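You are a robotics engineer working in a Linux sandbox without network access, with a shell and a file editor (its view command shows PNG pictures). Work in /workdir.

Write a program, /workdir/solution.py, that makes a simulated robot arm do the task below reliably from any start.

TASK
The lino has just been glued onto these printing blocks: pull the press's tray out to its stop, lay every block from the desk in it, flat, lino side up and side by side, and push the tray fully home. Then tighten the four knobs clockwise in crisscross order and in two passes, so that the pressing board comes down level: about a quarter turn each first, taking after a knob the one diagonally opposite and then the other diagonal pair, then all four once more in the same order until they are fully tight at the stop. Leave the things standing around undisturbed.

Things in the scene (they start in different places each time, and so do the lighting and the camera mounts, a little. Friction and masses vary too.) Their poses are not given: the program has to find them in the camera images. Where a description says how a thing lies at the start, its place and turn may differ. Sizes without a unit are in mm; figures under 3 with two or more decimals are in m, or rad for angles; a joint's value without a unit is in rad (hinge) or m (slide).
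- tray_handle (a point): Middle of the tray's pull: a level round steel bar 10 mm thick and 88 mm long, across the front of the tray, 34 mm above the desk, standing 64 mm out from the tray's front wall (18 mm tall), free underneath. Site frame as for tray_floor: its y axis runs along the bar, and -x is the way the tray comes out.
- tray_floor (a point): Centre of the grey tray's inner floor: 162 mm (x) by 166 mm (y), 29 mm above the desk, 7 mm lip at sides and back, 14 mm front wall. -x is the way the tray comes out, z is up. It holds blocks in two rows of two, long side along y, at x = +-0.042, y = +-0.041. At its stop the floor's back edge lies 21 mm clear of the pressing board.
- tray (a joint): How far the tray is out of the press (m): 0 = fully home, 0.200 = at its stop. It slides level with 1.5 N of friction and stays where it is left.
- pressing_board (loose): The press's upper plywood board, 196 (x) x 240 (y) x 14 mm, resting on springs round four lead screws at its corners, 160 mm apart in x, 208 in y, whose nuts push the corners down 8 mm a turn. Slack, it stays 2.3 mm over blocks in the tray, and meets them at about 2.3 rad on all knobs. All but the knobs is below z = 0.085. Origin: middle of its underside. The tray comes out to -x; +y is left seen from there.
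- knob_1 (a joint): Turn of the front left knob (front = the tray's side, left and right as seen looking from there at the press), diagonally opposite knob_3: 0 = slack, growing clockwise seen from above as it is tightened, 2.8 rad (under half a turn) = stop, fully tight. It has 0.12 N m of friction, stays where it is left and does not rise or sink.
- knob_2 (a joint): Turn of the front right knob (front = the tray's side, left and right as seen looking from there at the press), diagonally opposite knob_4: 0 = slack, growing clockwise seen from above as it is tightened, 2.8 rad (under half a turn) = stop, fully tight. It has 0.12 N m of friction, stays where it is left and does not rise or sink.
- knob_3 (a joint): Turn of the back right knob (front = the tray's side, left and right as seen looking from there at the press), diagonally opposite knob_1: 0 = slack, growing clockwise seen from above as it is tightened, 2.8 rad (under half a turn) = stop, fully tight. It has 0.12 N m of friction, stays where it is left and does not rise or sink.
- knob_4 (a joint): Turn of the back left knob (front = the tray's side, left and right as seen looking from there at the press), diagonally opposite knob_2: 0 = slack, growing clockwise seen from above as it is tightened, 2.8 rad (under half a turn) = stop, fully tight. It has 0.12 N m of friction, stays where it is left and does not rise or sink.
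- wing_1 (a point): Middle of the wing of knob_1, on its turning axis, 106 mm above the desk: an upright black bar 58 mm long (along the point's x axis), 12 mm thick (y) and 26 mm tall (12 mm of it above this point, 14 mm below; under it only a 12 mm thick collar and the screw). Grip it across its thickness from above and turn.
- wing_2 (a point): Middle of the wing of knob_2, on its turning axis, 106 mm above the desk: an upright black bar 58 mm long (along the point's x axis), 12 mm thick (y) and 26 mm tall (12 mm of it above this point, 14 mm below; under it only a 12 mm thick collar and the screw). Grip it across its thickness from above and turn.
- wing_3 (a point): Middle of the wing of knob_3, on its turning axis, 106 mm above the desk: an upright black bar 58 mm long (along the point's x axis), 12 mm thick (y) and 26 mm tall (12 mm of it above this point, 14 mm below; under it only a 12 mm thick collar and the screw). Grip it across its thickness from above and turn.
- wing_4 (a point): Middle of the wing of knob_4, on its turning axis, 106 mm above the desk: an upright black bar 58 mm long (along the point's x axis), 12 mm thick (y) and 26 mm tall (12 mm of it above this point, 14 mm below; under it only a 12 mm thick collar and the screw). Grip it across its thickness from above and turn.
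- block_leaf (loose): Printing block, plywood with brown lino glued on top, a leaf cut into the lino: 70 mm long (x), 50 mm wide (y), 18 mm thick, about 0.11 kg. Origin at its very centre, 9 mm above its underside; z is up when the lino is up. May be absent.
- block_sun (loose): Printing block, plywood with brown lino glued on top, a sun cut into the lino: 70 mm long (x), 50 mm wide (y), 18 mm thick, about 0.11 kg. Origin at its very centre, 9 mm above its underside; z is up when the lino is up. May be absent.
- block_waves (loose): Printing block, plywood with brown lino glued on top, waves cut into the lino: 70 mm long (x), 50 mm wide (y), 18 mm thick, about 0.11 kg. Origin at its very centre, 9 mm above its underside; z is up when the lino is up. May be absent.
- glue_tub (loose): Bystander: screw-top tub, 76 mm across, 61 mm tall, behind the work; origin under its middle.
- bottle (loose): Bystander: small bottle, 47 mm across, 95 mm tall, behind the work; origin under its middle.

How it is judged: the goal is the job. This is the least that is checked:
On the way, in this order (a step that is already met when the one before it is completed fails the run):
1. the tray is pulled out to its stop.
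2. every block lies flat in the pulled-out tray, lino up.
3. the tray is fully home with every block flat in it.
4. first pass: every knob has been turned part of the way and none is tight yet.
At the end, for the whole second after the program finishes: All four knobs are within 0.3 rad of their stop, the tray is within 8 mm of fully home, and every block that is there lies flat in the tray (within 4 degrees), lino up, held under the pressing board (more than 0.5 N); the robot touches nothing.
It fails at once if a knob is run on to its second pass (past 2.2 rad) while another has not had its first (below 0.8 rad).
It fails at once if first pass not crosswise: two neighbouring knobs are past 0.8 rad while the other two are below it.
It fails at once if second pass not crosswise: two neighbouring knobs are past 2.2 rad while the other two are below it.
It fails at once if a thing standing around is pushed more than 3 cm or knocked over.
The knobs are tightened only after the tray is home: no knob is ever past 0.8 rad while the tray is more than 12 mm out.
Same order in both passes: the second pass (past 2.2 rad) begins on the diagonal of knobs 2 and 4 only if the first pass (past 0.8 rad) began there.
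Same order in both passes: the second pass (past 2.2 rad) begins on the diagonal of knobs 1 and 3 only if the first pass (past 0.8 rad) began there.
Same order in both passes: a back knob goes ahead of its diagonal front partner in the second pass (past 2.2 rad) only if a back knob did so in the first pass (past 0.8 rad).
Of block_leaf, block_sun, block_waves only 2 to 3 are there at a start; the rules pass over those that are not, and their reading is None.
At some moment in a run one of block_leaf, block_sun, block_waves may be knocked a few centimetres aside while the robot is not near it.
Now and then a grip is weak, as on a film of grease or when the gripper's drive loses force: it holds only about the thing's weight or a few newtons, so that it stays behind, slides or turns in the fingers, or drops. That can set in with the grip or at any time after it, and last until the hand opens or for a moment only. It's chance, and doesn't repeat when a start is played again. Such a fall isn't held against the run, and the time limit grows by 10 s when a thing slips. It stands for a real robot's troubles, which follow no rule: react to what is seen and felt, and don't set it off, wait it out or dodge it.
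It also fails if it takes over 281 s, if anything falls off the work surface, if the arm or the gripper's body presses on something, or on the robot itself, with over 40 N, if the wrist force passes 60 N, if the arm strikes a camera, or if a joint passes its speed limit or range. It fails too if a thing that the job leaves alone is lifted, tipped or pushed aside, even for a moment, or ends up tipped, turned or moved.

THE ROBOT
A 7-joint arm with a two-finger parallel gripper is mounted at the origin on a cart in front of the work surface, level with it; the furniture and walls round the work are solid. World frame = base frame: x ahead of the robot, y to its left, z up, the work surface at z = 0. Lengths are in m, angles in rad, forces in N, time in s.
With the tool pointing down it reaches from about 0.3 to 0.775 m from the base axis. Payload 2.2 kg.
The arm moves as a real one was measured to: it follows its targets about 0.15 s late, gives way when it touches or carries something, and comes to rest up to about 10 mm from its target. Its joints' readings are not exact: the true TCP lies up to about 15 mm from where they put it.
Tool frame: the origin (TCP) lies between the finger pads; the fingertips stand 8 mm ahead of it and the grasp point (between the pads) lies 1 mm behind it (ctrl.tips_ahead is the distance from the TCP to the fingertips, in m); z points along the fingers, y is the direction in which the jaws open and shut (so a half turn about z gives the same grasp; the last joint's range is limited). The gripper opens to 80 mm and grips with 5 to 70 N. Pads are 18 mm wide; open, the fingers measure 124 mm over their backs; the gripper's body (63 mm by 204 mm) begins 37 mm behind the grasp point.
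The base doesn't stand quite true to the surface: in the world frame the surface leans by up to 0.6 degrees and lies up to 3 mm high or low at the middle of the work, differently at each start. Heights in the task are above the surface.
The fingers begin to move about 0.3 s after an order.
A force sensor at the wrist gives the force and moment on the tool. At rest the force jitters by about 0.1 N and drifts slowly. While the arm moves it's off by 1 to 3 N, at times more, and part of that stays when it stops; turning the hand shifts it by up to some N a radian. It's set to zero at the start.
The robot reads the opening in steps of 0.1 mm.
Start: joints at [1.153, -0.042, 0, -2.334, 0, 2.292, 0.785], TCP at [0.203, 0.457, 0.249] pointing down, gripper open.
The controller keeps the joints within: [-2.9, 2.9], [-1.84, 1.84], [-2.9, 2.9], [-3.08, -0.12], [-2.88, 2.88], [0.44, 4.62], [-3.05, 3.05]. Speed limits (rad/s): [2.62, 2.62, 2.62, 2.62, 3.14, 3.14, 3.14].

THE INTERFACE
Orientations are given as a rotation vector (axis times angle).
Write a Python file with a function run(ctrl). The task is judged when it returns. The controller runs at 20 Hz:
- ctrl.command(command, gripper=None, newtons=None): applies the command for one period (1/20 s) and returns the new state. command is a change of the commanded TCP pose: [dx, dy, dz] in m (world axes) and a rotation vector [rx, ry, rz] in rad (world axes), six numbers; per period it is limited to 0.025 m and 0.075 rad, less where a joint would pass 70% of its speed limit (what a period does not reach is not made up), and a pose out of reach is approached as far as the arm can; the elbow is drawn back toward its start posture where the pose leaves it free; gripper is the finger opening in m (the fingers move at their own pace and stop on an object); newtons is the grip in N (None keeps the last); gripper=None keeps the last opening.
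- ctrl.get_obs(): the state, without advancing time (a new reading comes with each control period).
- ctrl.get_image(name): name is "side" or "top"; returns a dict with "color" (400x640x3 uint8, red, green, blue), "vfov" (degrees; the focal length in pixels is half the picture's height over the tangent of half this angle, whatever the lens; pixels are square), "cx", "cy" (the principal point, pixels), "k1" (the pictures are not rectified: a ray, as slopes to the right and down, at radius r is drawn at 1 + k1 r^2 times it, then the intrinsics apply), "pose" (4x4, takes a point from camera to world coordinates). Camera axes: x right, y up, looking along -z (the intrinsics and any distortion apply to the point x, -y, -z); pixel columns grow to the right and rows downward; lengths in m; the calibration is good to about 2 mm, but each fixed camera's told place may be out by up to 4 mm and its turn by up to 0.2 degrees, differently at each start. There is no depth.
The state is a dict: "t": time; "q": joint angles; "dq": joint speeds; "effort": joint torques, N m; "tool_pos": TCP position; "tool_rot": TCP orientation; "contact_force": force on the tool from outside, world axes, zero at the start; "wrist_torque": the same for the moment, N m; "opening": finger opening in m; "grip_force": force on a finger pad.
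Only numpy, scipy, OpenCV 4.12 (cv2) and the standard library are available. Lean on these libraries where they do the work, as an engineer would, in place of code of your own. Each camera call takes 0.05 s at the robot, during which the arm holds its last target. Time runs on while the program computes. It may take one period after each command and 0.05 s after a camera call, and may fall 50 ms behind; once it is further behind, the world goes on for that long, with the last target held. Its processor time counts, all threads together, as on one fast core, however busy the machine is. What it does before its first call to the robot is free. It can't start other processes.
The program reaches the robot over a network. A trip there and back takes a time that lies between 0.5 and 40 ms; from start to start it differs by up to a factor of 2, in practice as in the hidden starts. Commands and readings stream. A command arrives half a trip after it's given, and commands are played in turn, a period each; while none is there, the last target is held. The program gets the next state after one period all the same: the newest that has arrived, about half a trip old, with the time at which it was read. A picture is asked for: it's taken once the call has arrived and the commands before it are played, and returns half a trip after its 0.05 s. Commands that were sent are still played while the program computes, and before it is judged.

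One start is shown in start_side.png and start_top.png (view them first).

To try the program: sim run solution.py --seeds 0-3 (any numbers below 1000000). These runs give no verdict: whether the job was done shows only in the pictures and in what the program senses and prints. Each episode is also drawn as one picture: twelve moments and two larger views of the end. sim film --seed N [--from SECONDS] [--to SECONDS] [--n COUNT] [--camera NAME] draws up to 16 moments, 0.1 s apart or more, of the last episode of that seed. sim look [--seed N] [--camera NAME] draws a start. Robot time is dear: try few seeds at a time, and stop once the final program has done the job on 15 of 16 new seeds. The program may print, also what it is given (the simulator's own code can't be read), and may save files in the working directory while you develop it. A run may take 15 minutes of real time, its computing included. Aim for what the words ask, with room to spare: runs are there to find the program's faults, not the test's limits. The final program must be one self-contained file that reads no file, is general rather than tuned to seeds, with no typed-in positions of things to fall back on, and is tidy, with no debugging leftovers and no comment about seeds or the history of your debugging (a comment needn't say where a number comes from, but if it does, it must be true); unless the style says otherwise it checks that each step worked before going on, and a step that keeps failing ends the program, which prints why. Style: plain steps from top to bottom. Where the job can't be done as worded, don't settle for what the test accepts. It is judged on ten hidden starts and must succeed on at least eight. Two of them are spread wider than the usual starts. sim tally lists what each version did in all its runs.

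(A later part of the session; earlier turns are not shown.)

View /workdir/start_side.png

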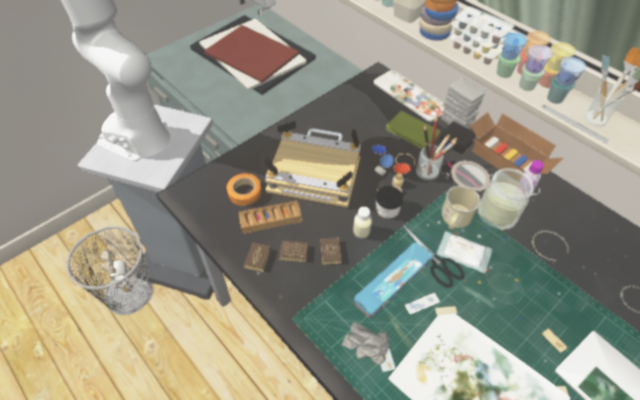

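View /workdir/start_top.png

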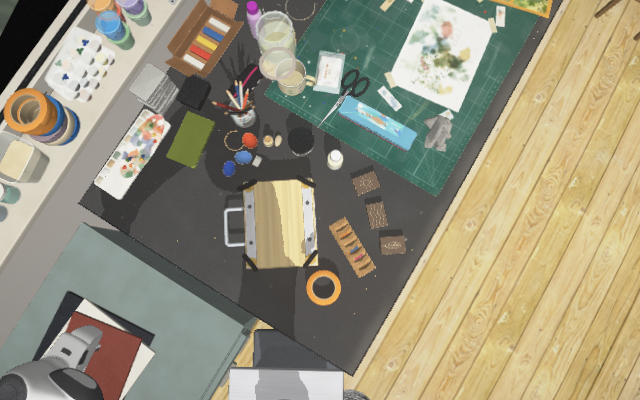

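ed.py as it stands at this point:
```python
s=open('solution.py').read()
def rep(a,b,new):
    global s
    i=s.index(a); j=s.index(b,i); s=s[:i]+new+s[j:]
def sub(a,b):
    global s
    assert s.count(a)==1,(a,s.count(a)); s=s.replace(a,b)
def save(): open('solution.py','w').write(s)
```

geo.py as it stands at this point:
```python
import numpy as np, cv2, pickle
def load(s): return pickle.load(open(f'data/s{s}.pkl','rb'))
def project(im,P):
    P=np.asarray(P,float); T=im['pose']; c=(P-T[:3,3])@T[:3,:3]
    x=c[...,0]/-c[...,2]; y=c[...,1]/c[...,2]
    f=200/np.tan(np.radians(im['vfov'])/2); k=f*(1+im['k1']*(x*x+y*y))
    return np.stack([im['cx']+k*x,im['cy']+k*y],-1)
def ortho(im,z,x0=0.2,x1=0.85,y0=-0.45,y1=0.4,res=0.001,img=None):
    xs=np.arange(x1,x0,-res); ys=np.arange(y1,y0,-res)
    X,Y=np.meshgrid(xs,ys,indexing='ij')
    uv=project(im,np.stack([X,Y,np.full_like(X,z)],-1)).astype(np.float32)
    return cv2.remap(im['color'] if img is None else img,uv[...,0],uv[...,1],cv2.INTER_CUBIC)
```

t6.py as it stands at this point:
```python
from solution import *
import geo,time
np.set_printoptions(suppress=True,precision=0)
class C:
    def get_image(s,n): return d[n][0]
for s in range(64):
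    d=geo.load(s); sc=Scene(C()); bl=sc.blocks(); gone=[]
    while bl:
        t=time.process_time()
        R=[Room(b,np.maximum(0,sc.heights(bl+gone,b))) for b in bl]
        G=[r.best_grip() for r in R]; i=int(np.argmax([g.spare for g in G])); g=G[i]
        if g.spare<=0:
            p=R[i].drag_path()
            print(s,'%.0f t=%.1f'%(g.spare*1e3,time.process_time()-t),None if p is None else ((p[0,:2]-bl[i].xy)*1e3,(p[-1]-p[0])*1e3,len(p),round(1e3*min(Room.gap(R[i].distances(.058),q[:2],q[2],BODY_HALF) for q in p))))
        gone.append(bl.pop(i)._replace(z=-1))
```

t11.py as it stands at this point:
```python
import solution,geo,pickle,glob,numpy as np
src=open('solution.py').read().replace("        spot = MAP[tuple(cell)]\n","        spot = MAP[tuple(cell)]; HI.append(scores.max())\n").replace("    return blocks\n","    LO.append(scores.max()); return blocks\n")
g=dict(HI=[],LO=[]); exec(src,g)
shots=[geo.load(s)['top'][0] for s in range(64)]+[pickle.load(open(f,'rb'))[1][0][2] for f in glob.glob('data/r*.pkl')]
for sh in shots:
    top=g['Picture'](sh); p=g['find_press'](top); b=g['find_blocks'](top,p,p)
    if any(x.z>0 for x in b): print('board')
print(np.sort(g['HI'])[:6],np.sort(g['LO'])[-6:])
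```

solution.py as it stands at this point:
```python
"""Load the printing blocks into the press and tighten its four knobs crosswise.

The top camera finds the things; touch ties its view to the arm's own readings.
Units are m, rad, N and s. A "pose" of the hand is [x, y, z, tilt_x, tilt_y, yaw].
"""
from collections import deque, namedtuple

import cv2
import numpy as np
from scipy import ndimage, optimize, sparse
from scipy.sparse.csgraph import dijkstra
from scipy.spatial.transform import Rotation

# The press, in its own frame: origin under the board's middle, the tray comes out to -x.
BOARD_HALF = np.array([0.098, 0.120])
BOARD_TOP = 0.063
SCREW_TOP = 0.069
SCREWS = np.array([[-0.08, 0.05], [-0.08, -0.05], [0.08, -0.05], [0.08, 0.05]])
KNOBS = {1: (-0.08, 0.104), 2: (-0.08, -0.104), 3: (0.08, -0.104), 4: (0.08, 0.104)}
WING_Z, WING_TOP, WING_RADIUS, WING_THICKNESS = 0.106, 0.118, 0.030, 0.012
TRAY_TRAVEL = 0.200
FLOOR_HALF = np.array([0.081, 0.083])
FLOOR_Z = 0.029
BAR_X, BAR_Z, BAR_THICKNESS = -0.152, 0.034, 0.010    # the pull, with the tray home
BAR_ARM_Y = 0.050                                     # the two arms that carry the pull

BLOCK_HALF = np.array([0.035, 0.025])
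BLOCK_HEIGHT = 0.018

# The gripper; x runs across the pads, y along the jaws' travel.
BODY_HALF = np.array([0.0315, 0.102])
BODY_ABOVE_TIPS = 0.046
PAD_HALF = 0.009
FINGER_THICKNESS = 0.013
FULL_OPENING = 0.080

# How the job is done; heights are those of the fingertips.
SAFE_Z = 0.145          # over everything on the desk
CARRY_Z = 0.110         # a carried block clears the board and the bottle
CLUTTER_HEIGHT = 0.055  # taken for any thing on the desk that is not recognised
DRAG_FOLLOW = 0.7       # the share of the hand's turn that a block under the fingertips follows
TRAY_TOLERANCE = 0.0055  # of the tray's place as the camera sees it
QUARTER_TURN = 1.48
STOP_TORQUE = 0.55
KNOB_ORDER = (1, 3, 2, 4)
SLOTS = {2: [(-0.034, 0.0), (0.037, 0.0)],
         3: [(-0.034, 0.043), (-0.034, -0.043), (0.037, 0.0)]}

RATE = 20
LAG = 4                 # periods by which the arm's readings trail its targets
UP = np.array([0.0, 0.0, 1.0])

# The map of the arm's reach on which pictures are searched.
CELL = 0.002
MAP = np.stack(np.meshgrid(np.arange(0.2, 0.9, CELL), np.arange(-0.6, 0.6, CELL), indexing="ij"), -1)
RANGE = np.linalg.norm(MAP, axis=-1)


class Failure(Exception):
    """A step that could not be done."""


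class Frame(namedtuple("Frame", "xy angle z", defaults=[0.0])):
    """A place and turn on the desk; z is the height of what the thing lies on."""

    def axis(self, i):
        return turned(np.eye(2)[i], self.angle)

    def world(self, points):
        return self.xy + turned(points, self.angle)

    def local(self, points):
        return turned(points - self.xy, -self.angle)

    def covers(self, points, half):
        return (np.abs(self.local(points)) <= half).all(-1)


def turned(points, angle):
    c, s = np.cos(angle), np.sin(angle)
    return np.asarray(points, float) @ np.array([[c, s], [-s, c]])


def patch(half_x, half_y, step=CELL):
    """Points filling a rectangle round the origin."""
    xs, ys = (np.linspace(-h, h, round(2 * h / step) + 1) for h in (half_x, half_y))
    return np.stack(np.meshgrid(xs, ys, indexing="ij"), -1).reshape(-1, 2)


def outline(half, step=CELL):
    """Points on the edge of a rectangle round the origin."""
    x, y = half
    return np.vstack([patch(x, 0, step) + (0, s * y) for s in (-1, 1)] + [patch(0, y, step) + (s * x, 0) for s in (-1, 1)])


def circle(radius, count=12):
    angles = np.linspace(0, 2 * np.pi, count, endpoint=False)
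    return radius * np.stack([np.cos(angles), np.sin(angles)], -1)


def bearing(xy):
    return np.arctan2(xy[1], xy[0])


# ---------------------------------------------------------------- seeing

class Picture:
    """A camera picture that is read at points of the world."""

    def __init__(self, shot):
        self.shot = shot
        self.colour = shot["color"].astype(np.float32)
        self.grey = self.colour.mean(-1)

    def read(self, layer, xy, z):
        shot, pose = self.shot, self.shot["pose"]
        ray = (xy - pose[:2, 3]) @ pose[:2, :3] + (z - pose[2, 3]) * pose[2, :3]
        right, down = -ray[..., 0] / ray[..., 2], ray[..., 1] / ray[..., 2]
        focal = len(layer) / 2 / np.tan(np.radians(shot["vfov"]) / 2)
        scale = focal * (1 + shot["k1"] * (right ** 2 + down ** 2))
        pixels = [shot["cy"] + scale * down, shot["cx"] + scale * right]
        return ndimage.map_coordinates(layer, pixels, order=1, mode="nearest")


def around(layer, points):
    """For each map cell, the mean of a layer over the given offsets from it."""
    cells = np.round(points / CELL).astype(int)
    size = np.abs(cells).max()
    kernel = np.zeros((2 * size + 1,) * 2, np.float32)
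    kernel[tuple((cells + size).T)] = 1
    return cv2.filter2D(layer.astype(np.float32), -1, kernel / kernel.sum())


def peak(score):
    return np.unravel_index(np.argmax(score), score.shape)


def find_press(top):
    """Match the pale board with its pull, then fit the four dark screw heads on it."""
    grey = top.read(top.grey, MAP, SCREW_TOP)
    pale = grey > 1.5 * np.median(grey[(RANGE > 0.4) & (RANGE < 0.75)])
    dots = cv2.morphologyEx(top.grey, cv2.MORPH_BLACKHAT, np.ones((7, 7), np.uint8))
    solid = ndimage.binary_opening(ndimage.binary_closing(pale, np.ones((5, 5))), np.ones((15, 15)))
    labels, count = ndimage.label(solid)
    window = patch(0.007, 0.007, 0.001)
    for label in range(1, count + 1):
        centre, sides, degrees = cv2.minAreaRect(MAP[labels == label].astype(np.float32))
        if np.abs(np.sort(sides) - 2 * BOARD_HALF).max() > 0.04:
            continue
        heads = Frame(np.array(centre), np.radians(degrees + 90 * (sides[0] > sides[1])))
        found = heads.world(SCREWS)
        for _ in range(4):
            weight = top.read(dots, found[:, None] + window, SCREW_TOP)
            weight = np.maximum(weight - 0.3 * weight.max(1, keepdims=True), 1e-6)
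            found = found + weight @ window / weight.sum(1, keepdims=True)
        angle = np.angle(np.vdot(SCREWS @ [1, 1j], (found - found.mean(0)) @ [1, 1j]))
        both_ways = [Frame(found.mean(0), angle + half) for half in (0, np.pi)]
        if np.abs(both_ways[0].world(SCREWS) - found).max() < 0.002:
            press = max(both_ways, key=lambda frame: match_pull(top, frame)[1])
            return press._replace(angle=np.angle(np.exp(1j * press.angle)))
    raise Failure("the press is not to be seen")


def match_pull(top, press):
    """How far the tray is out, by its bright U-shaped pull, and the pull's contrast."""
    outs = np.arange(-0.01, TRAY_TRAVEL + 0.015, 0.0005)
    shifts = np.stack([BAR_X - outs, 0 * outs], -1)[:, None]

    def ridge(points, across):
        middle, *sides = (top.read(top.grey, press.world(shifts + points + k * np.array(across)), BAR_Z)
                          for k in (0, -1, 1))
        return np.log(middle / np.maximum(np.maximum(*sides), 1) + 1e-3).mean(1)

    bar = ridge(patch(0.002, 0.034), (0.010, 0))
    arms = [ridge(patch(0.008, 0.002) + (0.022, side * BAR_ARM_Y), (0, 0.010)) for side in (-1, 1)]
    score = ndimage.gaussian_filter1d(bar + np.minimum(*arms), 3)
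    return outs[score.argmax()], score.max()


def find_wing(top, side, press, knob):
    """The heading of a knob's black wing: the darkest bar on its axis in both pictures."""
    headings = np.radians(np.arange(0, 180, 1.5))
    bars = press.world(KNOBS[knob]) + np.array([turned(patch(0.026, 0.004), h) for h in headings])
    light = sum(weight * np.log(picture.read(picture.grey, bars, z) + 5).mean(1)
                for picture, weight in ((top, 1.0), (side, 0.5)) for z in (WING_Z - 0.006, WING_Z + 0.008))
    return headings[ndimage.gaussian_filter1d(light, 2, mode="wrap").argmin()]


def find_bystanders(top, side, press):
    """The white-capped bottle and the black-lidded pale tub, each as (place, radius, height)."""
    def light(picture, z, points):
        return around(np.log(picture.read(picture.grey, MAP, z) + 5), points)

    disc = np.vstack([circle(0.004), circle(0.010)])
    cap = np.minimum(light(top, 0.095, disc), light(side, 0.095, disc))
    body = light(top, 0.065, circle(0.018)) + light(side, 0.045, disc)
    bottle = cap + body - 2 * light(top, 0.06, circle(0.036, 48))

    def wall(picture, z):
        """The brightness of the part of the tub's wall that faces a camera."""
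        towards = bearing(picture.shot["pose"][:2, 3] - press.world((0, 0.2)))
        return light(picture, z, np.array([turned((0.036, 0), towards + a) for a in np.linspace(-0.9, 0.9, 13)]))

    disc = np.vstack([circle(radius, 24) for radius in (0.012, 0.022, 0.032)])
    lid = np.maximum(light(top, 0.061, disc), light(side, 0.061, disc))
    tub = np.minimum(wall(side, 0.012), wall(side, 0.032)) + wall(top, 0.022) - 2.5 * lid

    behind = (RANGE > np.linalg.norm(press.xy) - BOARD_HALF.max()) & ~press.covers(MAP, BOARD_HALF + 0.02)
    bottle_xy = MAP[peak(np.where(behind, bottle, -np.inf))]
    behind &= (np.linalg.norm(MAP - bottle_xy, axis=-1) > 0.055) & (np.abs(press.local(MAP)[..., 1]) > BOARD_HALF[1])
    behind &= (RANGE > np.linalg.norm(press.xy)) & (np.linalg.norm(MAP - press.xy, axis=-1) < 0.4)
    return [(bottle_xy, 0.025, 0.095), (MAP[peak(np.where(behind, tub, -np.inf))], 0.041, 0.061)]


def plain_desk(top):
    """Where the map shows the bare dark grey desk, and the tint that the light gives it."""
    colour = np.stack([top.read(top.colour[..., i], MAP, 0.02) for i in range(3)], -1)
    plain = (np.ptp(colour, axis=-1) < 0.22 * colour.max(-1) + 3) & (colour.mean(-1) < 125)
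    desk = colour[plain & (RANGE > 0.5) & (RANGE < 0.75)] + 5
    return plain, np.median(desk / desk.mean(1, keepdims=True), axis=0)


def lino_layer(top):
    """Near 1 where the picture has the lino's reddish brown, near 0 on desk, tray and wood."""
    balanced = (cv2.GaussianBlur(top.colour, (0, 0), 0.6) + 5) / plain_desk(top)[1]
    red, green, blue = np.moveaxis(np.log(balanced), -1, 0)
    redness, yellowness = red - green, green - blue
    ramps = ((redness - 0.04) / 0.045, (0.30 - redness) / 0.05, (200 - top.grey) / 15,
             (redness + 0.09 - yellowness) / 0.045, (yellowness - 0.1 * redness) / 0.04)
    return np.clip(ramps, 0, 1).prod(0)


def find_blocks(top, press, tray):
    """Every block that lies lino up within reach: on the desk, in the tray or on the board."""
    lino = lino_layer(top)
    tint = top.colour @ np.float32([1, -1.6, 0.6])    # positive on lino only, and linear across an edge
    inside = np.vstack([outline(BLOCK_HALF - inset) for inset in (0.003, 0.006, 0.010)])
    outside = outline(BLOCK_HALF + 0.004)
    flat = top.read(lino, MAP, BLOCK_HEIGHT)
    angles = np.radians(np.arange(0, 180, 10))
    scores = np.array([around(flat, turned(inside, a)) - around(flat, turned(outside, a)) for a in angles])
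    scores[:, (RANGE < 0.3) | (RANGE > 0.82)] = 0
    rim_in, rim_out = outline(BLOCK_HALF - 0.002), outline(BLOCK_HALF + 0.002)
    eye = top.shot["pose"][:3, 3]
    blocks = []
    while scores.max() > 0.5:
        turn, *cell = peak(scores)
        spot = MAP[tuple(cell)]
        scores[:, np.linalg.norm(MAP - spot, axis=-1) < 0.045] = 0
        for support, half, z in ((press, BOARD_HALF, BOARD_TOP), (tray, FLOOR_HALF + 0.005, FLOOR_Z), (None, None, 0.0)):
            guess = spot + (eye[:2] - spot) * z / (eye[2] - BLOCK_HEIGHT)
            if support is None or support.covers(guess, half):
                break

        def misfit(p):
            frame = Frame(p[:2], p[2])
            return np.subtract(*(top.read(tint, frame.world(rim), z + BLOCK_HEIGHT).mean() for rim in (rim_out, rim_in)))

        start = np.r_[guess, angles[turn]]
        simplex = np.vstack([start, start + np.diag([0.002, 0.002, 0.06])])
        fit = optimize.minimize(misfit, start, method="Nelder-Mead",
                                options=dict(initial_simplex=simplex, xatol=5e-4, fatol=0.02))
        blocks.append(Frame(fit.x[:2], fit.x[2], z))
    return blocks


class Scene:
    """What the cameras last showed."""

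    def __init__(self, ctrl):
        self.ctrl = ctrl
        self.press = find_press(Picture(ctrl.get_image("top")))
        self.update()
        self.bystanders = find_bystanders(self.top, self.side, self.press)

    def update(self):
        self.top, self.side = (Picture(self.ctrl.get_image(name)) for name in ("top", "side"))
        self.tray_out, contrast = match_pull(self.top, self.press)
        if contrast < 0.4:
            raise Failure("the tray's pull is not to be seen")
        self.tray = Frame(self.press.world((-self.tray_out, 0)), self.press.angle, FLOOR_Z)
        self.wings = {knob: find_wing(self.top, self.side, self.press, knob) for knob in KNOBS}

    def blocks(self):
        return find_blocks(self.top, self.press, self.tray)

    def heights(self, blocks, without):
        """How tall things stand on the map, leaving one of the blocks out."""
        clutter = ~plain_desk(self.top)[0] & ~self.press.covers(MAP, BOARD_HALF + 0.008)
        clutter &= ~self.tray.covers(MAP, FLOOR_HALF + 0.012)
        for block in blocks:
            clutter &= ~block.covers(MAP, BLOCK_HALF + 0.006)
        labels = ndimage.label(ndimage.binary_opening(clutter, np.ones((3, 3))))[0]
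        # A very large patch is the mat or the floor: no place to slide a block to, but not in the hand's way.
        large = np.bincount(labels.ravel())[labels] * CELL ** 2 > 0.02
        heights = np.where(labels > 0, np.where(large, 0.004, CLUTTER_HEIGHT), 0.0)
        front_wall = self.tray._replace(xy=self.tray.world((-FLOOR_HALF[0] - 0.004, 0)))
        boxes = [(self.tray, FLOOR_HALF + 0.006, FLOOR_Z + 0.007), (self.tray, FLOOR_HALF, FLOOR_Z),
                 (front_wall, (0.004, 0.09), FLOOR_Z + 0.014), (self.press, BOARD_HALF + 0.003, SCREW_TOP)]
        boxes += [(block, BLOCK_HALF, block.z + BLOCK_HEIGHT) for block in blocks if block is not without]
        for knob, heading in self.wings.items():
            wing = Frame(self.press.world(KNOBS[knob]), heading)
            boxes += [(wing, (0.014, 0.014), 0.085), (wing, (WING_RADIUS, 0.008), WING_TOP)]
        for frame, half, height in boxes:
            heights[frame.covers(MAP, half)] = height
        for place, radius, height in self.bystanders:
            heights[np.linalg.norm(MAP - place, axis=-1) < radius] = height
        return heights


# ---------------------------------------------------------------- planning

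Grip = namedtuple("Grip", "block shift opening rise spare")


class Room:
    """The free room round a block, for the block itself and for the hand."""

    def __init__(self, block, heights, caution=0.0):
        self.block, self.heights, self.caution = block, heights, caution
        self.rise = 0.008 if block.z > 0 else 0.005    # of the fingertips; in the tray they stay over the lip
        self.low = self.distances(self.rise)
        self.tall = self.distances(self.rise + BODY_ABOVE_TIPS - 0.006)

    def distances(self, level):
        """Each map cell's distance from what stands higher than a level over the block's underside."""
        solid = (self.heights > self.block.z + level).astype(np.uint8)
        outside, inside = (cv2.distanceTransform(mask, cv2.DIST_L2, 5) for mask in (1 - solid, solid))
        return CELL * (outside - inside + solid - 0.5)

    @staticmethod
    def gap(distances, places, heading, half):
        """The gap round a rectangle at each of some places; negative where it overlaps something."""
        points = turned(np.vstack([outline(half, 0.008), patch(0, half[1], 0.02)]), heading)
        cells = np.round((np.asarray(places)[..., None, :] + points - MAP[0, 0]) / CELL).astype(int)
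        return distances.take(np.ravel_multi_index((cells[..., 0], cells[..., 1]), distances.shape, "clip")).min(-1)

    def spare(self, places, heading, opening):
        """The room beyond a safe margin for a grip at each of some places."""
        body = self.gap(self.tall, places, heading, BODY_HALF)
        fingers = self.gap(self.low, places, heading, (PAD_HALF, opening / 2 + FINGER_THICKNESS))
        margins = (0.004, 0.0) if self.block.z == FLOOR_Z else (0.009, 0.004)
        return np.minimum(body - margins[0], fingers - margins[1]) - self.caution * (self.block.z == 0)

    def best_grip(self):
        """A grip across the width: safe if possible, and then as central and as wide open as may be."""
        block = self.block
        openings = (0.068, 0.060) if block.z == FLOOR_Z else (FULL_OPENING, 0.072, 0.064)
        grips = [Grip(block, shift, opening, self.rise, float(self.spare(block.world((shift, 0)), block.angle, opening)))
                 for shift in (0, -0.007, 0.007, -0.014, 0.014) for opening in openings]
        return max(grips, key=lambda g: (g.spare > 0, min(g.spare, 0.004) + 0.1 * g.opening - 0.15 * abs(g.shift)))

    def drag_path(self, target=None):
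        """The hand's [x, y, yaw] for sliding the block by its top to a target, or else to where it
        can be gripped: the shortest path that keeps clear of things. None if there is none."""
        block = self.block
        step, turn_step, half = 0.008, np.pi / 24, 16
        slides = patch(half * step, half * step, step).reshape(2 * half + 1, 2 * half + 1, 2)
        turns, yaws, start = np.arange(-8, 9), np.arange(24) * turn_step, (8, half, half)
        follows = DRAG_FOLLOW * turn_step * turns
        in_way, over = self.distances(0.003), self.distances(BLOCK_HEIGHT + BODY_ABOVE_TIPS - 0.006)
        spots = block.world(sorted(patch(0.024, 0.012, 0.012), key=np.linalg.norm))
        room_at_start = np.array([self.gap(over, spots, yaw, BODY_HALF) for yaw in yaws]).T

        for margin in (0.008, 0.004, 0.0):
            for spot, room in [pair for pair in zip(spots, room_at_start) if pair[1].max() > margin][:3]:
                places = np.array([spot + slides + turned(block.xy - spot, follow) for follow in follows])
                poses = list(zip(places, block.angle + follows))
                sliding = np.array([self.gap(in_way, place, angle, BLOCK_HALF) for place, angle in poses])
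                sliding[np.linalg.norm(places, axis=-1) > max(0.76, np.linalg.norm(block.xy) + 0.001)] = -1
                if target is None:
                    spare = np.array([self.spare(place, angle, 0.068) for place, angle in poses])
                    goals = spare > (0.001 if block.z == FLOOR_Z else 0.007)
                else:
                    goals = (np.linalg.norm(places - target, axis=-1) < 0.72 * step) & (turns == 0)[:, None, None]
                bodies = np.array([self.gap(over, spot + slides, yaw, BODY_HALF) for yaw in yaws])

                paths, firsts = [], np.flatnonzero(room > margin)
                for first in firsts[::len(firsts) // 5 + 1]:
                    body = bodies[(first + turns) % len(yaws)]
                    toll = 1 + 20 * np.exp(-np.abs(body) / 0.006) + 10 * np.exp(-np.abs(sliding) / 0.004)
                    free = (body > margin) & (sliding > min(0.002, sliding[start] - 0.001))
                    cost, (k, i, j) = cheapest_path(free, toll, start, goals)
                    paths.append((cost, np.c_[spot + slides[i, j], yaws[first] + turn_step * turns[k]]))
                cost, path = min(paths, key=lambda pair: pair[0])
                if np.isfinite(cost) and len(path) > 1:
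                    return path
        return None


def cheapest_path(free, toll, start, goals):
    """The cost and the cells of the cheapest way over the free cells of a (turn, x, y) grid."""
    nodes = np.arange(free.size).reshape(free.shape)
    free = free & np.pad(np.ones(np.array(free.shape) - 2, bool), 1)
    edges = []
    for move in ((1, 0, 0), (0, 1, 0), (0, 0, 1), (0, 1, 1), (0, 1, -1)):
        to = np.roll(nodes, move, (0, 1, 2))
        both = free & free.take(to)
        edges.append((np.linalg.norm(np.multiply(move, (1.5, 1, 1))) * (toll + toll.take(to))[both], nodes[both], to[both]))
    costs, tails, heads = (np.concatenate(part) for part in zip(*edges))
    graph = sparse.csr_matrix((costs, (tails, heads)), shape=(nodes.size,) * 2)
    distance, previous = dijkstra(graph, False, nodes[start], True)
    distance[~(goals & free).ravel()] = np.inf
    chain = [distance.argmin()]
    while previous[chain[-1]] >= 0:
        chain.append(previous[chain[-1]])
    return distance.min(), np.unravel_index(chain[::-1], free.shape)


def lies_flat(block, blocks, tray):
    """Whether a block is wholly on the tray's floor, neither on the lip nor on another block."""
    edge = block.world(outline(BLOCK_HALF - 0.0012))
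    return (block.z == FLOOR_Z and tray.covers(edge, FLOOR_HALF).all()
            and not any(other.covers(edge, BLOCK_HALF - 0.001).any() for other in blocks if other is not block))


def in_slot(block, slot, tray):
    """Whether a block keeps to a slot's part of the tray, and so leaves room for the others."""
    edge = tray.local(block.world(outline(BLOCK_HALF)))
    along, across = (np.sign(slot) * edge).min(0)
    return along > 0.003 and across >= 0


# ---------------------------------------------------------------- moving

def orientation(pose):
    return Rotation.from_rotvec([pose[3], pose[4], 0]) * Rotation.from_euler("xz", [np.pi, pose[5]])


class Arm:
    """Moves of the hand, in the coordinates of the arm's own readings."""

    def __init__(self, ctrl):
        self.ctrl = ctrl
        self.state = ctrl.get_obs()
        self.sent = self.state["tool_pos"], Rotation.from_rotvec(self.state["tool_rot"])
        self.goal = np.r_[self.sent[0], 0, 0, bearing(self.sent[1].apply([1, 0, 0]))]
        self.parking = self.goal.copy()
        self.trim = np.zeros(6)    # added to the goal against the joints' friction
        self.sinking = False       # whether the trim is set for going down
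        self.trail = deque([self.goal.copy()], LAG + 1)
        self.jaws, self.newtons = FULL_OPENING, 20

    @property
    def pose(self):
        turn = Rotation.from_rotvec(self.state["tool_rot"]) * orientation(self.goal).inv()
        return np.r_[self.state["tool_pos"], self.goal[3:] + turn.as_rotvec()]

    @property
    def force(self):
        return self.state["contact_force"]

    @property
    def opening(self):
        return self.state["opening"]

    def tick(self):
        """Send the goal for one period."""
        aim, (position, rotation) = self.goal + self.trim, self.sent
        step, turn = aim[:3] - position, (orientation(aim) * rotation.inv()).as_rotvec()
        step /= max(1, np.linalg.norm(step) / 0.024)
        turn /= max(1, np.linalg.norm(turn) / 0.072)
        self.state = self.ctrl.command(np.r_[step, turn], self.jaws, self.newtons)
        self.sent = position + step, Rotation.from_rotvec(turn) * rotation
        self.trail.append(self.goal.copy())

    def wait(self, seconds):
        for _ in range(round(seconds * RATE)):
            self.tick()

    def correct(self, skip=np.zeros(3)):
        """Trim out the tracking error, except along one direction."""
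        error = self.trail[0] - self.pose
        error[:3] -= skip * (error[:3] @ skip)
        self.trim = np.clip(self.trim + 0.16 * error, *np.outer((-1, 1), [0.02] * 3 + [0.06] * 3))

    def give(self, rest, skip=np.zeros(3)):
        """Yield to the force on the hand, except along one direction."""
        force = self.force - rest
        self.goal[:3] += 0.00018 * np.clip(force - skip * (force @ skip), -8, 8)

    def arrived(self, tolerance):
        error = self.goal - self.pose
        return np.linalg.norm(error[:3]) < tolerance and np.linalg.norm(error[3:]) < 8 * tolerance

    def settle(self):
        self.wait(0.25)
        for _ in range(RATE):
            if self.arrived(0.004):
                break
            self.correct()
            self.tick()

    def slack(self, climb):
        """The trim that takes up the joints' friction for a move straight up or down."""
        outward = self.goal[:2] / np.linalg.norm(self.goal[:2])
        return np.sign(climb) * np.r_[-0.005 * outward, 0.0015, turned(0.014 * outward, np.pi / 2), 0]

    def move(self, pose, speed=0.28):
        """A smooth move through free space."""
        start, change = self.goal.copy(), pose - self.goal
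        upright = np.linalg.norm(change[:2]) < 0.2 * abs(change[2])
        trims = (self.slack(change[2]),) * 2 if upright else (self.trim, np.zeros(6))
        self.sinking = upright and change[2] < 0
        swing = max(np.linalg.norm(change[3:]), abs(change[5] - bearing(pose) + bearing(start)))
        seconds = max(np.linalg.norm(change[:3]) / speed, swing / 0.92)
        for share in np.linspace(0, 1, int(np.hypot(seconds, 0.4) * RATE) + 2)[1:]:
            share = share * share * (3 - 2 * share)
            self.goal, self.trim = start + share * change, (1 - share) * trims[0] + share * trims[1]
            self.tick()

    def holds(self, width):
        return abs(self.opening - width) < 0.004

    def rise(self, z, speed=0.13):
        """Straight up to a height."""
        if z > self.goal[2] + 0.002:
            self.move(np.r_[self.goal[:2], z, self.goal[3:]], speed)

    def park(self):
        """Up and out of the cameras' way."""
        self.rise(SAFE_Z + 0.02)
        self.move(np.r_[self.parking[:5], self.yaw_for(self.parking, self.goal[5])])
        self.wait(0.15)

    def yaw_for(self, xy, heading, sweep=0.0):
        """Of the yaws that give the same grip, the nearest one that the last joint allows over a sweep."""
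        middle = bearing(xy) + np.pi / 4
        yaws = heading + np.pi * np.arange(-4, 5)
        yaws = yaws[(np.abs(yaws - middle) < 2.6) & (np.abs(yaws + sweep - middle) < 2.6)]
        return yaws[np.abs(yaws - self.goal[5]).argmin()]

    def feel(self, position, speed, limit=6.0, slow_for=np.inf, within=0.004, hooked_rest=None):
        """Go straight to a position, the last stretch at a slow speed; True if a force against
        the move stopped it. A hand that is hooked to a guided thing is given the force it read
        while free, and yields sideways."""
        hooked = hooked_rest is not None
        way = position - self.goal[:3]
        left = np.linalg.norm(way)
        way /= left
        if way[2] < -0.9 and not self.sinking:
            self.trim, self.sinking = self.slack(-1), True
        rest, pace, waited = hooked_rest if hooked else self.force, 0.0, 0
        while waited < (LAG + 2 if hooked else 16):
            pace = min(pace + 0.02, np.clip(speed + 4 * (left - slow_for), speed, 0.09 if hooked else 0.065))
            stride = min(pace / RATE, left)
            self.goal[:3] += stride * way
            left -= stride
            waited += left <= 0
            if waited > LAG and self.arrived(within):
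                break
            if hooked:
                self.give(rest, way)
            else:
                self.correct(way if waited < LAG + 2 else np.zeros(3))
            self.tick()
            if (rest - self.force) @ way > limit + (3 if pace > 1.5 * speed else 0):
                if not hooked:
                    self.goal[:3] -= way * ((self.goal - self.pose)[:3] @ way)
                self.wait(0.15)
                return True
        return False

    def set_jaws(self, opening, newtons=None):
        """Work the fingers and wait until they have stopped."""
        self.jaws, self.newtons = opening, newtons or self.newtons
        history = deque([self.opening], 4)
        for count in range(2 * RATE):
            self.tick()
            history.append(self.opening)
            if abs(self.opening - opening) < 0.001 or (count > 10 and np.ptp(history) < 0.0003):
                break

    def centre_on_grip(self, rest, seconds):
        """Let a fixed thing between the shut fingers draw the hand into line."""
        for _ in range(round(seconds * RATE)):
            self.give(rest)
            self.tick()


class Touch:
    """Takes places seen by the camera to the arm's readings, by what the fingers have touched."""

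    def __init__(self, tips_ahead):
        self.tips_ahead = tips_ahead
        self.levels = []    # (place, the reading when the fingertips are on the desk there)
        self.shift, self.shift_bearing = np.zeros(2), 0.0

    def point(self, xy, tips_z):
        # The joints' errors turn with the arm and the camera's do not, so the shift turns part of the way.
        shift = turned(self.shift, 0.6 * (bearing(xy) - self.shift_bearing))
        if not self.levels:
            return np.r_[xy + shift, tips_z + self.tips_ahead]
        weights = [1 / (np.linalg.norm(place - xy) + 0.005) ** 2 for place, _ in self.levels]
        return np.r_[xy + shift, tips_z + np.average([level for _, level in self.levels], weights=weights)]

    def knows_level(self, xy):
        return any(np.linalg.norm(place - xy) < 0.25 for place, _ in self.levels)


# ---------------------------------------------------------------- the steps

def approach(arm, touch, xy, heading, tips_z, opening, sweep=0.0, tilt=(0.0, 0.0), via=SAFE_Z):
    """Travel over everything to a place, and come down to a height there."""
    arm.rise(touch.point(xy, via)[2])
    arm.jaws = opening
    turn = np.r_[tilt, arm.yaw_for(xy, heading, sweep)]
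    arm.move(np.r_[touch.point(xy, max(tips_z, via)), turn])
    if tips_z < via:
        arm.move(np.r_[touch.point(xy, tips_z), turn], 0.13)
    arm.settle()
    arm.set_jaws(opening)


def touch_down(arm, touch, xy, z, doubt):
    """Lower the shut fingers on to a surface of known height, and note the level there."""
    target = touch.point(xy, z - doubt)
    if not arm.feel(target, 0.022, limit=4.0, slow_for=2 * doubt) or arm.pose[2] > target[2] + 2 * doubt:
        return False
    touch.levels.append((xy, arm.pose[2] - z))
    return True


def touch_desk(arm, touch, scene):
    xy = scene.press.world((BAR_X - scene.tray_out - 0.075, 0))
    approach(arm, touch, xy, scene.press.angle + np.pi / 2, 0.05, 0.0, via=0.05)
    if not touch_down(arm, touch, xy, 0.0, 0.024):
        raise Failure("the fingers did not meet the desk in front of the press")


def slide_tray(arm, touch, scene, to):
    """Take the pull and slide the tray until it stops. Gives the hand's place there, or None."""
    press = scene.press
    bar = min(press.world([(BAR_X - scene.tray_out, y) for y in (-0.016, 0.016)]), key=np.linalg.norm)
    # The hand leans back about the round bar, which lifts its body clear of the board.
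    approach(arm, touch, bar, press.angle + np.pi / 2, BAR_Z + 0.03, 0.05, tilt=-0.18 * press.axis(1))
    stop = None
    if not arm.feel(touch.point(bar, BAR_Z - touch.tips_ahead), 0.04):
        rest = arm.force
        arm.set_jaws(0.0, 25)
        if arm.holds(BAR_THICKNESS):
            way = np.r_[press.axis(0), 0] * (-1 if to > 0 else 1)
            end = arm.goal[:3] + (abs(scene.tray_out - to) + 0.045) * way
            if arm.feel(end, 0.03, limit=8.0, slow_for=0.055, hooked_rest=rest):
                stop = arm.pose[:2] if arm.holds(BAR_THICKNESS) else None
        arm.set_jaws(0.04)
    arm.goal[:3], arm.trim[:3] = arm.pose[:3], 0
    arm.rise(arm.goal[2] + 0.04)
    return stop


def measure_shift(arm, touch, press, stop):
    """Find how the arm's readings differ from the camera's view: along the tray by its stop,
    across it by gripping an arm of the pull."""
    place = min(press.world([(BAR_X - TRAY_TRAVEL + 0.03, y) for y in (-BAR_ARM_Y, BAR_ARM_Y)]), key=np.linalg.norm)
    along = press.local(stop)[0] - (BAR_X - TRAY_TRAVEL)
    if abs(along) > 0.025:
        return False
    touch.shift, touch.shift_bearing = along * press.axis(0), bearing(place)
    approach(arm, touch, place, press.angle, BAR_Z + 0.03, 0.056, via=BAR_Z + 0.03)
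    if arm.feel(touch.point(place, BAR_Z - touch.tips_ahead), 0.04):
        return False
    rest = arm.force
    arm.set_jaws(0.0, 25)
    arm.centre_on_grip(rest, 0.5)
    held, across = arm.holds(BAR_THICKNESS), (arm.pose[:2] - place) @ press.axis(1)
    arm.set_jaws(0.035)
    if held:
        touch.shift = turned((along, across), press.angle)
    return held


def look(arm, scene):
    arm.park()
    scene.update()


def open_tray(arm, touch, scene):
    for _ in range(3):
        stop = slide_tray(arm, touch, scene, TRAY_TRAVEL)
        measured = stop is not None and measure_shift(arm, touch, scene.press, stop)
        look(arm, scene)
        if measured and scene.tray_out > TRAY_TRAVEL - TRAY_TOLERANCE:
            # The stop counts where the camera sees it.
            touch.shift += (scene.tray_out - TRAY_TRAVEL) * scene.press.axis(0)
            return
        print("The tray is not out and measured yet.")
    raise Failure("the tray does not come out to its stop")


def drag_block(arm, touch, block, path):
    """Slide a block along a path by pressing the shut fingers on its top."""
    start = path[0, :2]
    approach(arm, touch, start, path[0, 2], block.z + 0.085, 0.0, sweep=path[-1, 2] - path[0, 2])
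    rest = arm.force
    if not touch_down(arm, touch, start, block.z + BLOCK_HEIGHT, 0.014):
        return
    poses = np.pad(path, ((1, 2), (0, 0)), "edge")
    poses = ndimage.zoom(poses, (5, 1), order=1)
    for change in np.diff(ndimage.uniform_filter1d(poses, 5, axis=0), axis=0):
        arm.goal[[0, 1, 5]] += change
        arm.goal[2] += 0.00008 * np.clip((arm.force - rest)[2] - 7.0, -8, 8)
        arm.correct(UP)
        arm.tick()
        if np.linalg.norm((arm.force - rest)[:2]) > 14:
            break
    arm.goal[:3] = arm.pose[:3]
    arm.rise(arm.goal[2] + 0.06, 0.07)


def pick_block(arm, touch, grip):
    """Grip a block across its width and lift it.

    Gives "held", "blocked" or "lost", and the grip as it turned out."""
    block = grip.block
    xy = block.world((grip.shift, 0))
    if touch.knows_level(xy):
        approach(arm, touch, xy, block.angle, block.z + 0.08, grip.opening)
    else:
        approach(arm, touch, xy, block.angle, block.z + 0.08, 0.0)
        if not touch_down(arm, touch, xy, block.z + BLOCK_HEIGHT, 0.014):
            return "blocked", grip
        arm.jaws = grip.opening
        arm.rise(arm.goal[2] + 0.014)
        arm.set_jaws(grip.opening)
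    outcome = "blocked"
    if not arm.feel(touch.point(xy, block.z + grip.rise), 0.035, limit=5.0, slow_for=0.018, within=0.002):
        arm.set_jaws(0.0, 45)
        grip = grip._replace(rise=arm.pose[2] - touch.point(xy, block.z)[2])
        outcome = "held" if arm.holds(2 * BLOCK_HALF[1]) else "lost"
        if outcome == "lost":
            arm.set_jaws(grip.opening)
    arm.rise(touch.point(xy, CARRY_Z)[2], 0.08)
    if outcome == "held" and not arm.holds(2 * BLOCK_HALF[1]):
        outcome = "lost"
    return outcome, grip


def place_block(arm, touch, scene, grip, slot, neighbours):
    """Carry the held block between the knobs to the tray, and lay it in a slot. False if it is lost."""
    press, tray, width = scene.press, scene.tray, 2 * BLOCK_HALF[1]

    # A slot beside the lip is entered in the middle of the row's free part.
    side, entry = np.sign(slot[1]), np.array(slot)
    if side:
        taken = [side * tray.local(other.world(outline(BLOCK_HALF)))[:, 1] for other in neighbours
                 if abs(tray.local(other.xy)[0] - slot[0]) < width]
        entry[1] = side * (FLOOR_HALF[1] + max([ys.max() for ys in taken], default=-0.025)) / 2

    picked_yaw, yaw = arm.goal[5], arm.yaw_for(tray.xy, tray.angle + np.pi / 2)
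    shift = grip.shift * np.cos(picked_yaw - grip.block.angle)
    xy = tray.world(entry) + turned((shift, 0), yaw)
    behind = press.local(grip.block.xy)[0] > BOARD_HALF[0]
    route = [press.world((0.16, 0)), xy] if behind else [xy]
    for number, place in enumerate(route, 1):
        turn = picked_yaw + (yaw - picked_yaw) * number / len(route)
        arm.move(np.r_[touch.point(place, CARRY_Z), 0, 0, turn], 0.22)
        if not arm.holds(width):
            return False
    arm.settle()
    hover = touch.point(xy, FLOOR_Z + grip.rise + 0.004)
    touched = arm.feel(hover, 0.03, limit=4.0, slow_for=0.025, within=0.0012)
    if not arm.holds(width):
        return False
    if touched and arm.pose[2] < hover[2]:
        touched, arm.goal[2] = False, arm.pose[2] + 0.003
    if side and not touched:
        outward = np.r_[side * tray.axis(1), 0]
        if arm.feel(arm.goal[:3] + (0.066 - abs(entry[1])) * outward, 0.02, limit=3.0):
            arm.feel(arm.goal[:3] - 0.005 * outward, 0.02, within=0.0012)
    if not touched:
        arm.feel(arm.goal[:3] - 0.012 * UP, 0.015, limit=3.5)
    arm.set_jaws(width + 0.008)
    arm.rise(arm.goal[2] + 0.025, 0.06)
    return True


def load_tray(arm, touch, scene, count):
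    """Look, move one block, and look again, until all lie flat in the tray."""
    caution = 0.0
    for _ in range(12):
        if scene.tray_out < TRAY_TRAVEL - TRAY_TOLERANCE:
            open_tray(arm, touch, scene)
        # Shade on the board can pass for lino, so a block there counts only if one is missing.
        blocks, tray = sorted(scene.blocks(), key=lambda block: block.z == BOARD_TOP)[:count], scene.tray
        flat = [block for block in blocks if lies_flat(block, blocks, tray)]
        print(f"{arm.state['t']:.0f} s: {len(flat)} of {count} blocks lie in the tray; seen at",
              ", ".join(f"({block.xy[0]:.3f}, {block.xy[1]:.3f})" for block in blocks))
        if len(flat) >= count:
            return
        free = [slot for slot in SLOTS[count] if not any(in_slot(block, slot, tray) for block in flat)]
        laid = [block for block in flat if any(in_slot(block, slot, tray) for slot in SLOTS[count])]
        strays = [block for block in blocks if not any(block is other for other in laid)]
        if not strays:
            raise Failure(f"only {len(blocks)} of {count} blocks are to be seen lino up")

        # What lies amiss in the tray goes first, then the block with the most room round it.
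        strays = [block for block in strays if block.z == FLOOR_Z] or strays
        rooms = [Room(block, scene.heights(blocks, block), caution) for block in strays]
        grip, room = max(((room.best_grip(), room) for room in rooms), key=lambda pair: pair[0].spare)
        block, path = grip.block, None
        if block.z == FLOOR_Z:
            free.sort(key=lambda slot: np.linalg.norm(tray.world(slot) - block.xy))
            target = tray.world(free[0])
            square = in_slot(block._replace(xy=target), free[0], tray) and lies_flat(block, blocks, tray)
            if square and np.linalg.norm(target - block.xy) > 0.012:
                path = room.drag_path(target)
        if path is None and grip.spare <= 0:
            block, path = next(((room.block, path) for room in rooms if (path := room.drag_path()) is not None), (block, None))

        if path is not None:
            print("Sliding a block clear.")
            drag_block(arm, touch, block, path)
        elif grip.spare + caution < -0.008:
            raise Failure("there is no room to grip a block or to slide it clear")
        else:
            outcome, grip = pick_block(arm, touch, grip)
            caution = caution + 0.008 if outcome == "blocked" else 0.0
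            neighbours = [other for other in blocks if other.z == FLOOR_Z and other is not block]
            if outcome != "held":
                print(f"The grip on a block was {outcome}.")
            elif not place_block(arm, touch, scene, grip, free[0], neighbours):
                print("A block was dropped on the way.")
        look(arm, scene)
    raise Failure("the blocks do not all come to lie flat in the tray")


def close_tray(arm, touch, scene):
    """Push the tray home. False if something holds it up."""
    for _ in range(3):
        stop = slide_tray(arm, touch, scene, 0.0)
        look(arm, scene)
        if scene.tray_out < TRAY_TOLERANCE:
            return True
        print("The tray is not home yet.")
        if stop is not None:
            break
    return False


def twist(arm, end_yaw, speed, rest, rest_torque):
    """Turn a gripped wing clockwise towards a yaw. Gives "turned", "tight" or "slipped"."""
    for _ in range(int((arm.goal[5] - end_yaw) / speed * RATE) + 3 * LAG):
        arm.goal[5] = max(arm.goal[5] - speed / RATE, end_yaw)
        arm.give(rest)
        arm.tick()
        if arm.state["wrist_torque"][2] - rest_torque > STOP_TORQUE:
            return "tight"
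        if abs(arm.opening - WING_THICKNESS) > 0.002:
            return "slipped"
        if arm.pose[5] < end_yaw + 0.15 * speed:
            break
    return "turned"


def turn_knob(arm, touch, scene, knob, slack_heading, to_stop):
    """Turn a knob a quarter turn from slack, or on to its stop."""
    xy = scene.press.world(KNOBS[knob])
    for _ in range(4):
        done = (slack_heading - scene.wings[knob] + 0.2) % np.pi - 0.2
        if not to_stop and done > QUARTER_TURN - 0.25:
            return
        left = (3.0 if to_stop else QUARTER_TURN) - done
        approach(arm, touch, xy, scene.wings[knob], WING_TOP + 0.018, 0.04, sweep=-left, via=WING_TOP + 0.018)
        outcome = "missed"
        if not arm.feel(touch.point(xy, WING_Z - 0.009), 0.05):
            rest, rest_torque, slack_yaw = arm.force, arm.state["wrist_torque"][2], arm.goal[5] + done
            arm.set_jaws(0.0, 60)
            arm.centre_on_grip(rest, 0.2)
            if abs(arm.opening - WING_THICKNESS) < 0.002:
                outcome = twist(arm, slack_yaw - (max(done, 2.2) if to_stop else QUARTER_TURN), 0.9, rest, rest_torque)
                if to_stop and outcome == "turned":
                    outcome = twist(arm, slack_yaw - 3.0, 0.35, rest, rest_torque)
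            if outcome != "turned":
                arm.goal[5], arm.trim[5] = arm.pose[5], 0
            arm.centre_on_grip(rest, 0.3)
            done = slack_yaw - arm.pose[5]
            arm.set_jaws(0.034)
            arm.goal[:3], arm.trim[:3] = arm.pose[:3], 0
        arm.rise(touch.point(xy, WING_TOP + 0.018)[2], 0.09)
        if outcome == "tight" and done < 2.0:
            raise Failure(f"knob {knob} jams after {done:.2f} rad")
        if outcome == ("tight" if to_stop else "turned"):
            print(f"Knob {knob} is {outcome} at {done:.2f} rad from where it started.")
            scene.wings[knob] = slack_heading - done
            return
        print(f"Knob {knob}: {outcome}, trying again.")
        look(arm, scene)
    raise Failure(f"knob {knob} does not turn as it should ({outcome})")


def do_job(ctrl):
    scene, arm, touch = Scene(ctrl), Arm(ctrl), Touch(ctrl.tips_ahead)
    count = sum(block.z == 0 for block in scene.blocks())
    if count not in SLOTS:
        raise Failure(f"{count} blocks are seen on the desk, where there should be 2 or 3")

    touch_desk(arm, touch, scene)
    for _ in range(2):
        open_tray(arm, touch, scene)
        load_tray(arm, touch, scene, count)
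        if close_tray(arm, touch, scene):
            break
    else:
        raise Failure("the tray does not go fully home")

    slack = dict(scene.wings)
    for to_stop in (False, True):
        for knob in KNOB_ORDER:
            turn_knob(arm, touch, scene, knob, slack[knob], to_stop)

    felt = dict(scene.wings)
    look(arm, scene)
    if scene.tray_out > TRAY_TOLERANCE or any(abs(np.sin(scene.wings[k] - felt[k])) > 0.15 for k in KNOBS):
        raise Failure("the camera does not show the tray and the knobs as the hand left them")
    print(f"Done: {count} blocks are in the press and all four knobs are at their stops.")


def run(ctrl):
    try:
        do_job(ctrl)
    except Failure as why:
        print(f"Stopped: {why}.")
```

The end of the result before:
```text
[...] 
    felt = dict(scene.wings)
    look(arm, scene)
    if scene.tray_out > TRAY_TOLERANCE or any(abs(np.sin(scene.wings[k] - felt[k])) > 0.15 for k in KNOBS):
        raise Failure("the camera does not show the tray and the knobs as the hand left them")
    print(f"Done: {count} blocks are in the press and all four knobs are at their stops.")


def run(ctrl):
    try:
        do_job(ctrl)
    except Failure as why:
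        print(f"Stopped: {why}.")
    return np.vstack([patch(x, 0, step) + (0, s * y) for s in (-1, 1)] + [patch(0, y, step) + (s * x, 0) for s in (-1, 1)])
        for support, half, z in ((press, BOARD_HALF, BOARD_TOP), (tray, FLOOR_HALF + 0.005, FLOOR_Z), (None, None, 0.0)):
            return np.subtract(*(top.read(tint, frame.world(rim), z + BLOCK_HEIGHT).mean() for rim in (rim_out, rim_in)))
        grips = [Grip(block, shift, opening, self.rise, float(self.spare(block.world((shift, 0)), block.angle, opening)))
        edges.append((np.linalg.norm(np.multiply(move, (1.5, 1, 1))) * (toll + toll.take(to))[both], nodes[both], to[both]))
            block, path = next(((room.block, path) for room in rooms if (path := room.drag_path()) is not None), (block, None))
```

```bash
cd /workdir; cp solution.py data/before.py; python3 - <<'E'
from ed import *
rep('def find_press','def match_pull','''def find_press(top):
    """Search for the four dark screw heads on the pale board; the pull tells front from back."""
    dots = cv2.morphologyEx(np.log(top.grey + 5), cv2.MORPH_BLACKHAT, np.ones((7, 7), np.uint8))
    dot_map = ndimage.maximum_filter(top.read(dots, MAP, SCREW_TOP), 2)
    grey = top.read(top.grey, MAP, SCREW_TOP)
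    pale = around(grey > 1.25 * np.median(grey[plain_desk(top)[0]]), patch(0.07, 0.07))
    cells = np.argwhere((pale > 0.8) & (RANGE > 0.3) & (RANGE < 0.78))
    angles = np.radians(np.arange(0, 180, 1.5))
    heads = (cells[:, None] + np.round(turned(SCREWS, angle) / CELL).astype(int) for angle in angles)
    scores = np.array([dot_map.take(np.ravel_multi_index(at.T, dot_map.shape, "clip")).min(0) for at in heads])

    window = patch(0.007, 0.007, 0.001)
    for _ in range(20):
        turn, best = peak(scores)
        scores[:, np.abs(cells - cells[best]).max(1) < 3] = 0
        found = Frame(MAP[tuple(cells[best])], angles[turn]).world(SCREWS)
        for _ in range(4):
            weight = top.read(dots, found[:, None] + window, SCREW_TOP)
            weight = np.maximum(weight - 0.3 * weight.max(1, keepdims=True), 1e-6)
            found = found + weight @ window / weight.sum(1, keepdims=True)
        fit = np.vdot(SCREWS @ [1, 1j], (found - found.mean(0)) @ [1, 1j])
        if np.abs(Frame(found.mean(0), np.angle(fit)).world(SCREWS) - found).max() < 0.003:
            for press in (Frame(found.mean(0), np.angle(way * fit)) for way in (1, -1)):
                if match_pull(top, press)[1] > PULL_CONTRAST:
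                    return press
    raise Failure("the press is not to be seen")


''')
sub("contrast < 0.4:","contrast < PULL_CONTRAST:")
rep("# How the job is done","SLOTS =",'''# How the job is done.
SAFE_Z = 0.145           # fingertip height that clears everything at the work
CARRY_Z = 0.110          # fingertip height at which a carried block clears the board and the bottle
CLUTTER_HEIGHT = 0.055   # taken for any thing on the desk that is not recognised
DRAG_FOLLOW = 0.7        # the share of the hand's turn that a block under the fingertips follows
PULL_CONTRAST = 0.6      # the least that counts as seeing the tray's pull
TRAY_TOLERANCE = 0.0055  # of the tray's place as the camera sees it
QUARTER_TURN = 1.48
STOP_TORQUE = 0.55       # N m, well over what the pressing itself takes
KNOB_ORDER = (1, 3, 2, 4)
# Where the blocks go on the tray's floor, by their number; the long side lies along y.
''')
sub("LAG = 4                 #","LAG = 4                  #")
sub("    return np.vstack([patch(x, 0, step) + (0, s * y) for s in (-1, 1)] + [patch(0, y, step) + (s * x, 0) for s in (-1, 1)])",
"    return np.vstack([side for s in (-1, 1)\n                      for side in (patch(x, 0, step) + (0, s * y), patch(0, y, step) + (s * x, 0))])")
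rep("        for support, half, z in","        start = np.r_",'''        for support, half, z in ((press, BOARD_HALF, BOARD_TOP), (tray, FLOOR_HALF + 0.005, FLOOR_Z)):
            guess = spot + (eye[:2] - spot) * z / (eye[2] - BLOCK_HEIGHT)
            if support.covers(guess, half):
                break
        else:
            guess, z = spot, 0.0

        def misfit(p):
            within, without = (top.read(tint, Frame(p[:2], p[2]).world(rim), z + BLOCK_HEIGHT) for rim in rims)
            return without.mean() - within.mean()

''')
sub("rim_in, rim_out = outline","rims = outline")
sub("        grips = [Grip(block, shift, opening, self.rise, float(self.spare(block.world((shift, 0)), block.angle, opening)))",
"        grips = [Grip(block, shift, opening, self.rise, self.spare(block.world((shift, 0)), block.angle, opening))")
sub("        edges.append((np.linalg.norm(np.multiply(move, (1.5, 1, 1))) * (toll","        length = np.linalg.norm(np.multiply(move, (1.5, 1, 1)))\n        edges.append((length * (toll")
sub("            block, path = next(((room.block, path) for room in rooms if (path := room.drag_path()) is not None), (block, None))\n",
'''            for room in rooms:
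                path = room.drag_path()
                if path is not None:
                    block = room.block
                    break
''')
sub('''        towards = bearing(picture.shot["pose"][:2, 3] - press.world((0, 0.2)))''','''        towards = bearing(picture.shot["pose"][:2, 3] - press.world((0, BOARD_HALF[1] + 0.08)))''')
sub("The top camera finds the things; touch ties its view","The cameras find the things; touch ties their view")
save()
E
awk 'length>120' solution.py; cat > t13.py <<'E'
import geo,pickle,glob,numpy as np,time,sys
sys.path.insert(0,'data'); import solution as N, before as O
shots=[geo.load(s)['top'][0] for s in range(64)]; runs=[pickle.load(open(f,'rb'))[1] for f in glob.glob('data/r*.pkl')]
shots+=[P[0][2] for P in runs]; D=[];T=[]
for sh in shots:
    t=time.process_time(); a=N.find_press(N.Picture(sh)); T.append(time.process_time()-t); b=O.find_press(O.Picture(sh)); D.append(np.r_[(a.xy-b.xy)*1e3,np.degrees(a.angle-b.angle)])
print(len(D),np.abs(D).max(0),max(T))
C=[];W=[]
for P in runs:
    p=N.find_press(N.Picture(P[0][2])); w=[]
    for (t,n,a),(_,m,b) in zip(P,P[1:]):
        if n=='top' and m=='side':
            C.append(N.match_pull(N.Picture(a),p)[1])
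            if t<100: w.append([N.find_wing(N.Picture(a),N.Picture(b),p,k) for k in N.KNOBS])
    W.append(np.degrees(np.abs(np.arcsin(np.sin(np.array(w)-w[0]))).max()))
print('pull contrast min',min(C),'wing spread',np.round(W,1))
E
python3 t13.py; python3 t6.py | grep -c None
```

```text
79 [0.17023322 0.17581257 0.05792838] 0.32744062600000134
pull contrast min 1.4161161 wing spread [0.  1.5 0.  1.5 1.5 1.5 1.5 0.  1.5 1.5 1.5 1.5 0.  1.5 1.5]
0
```

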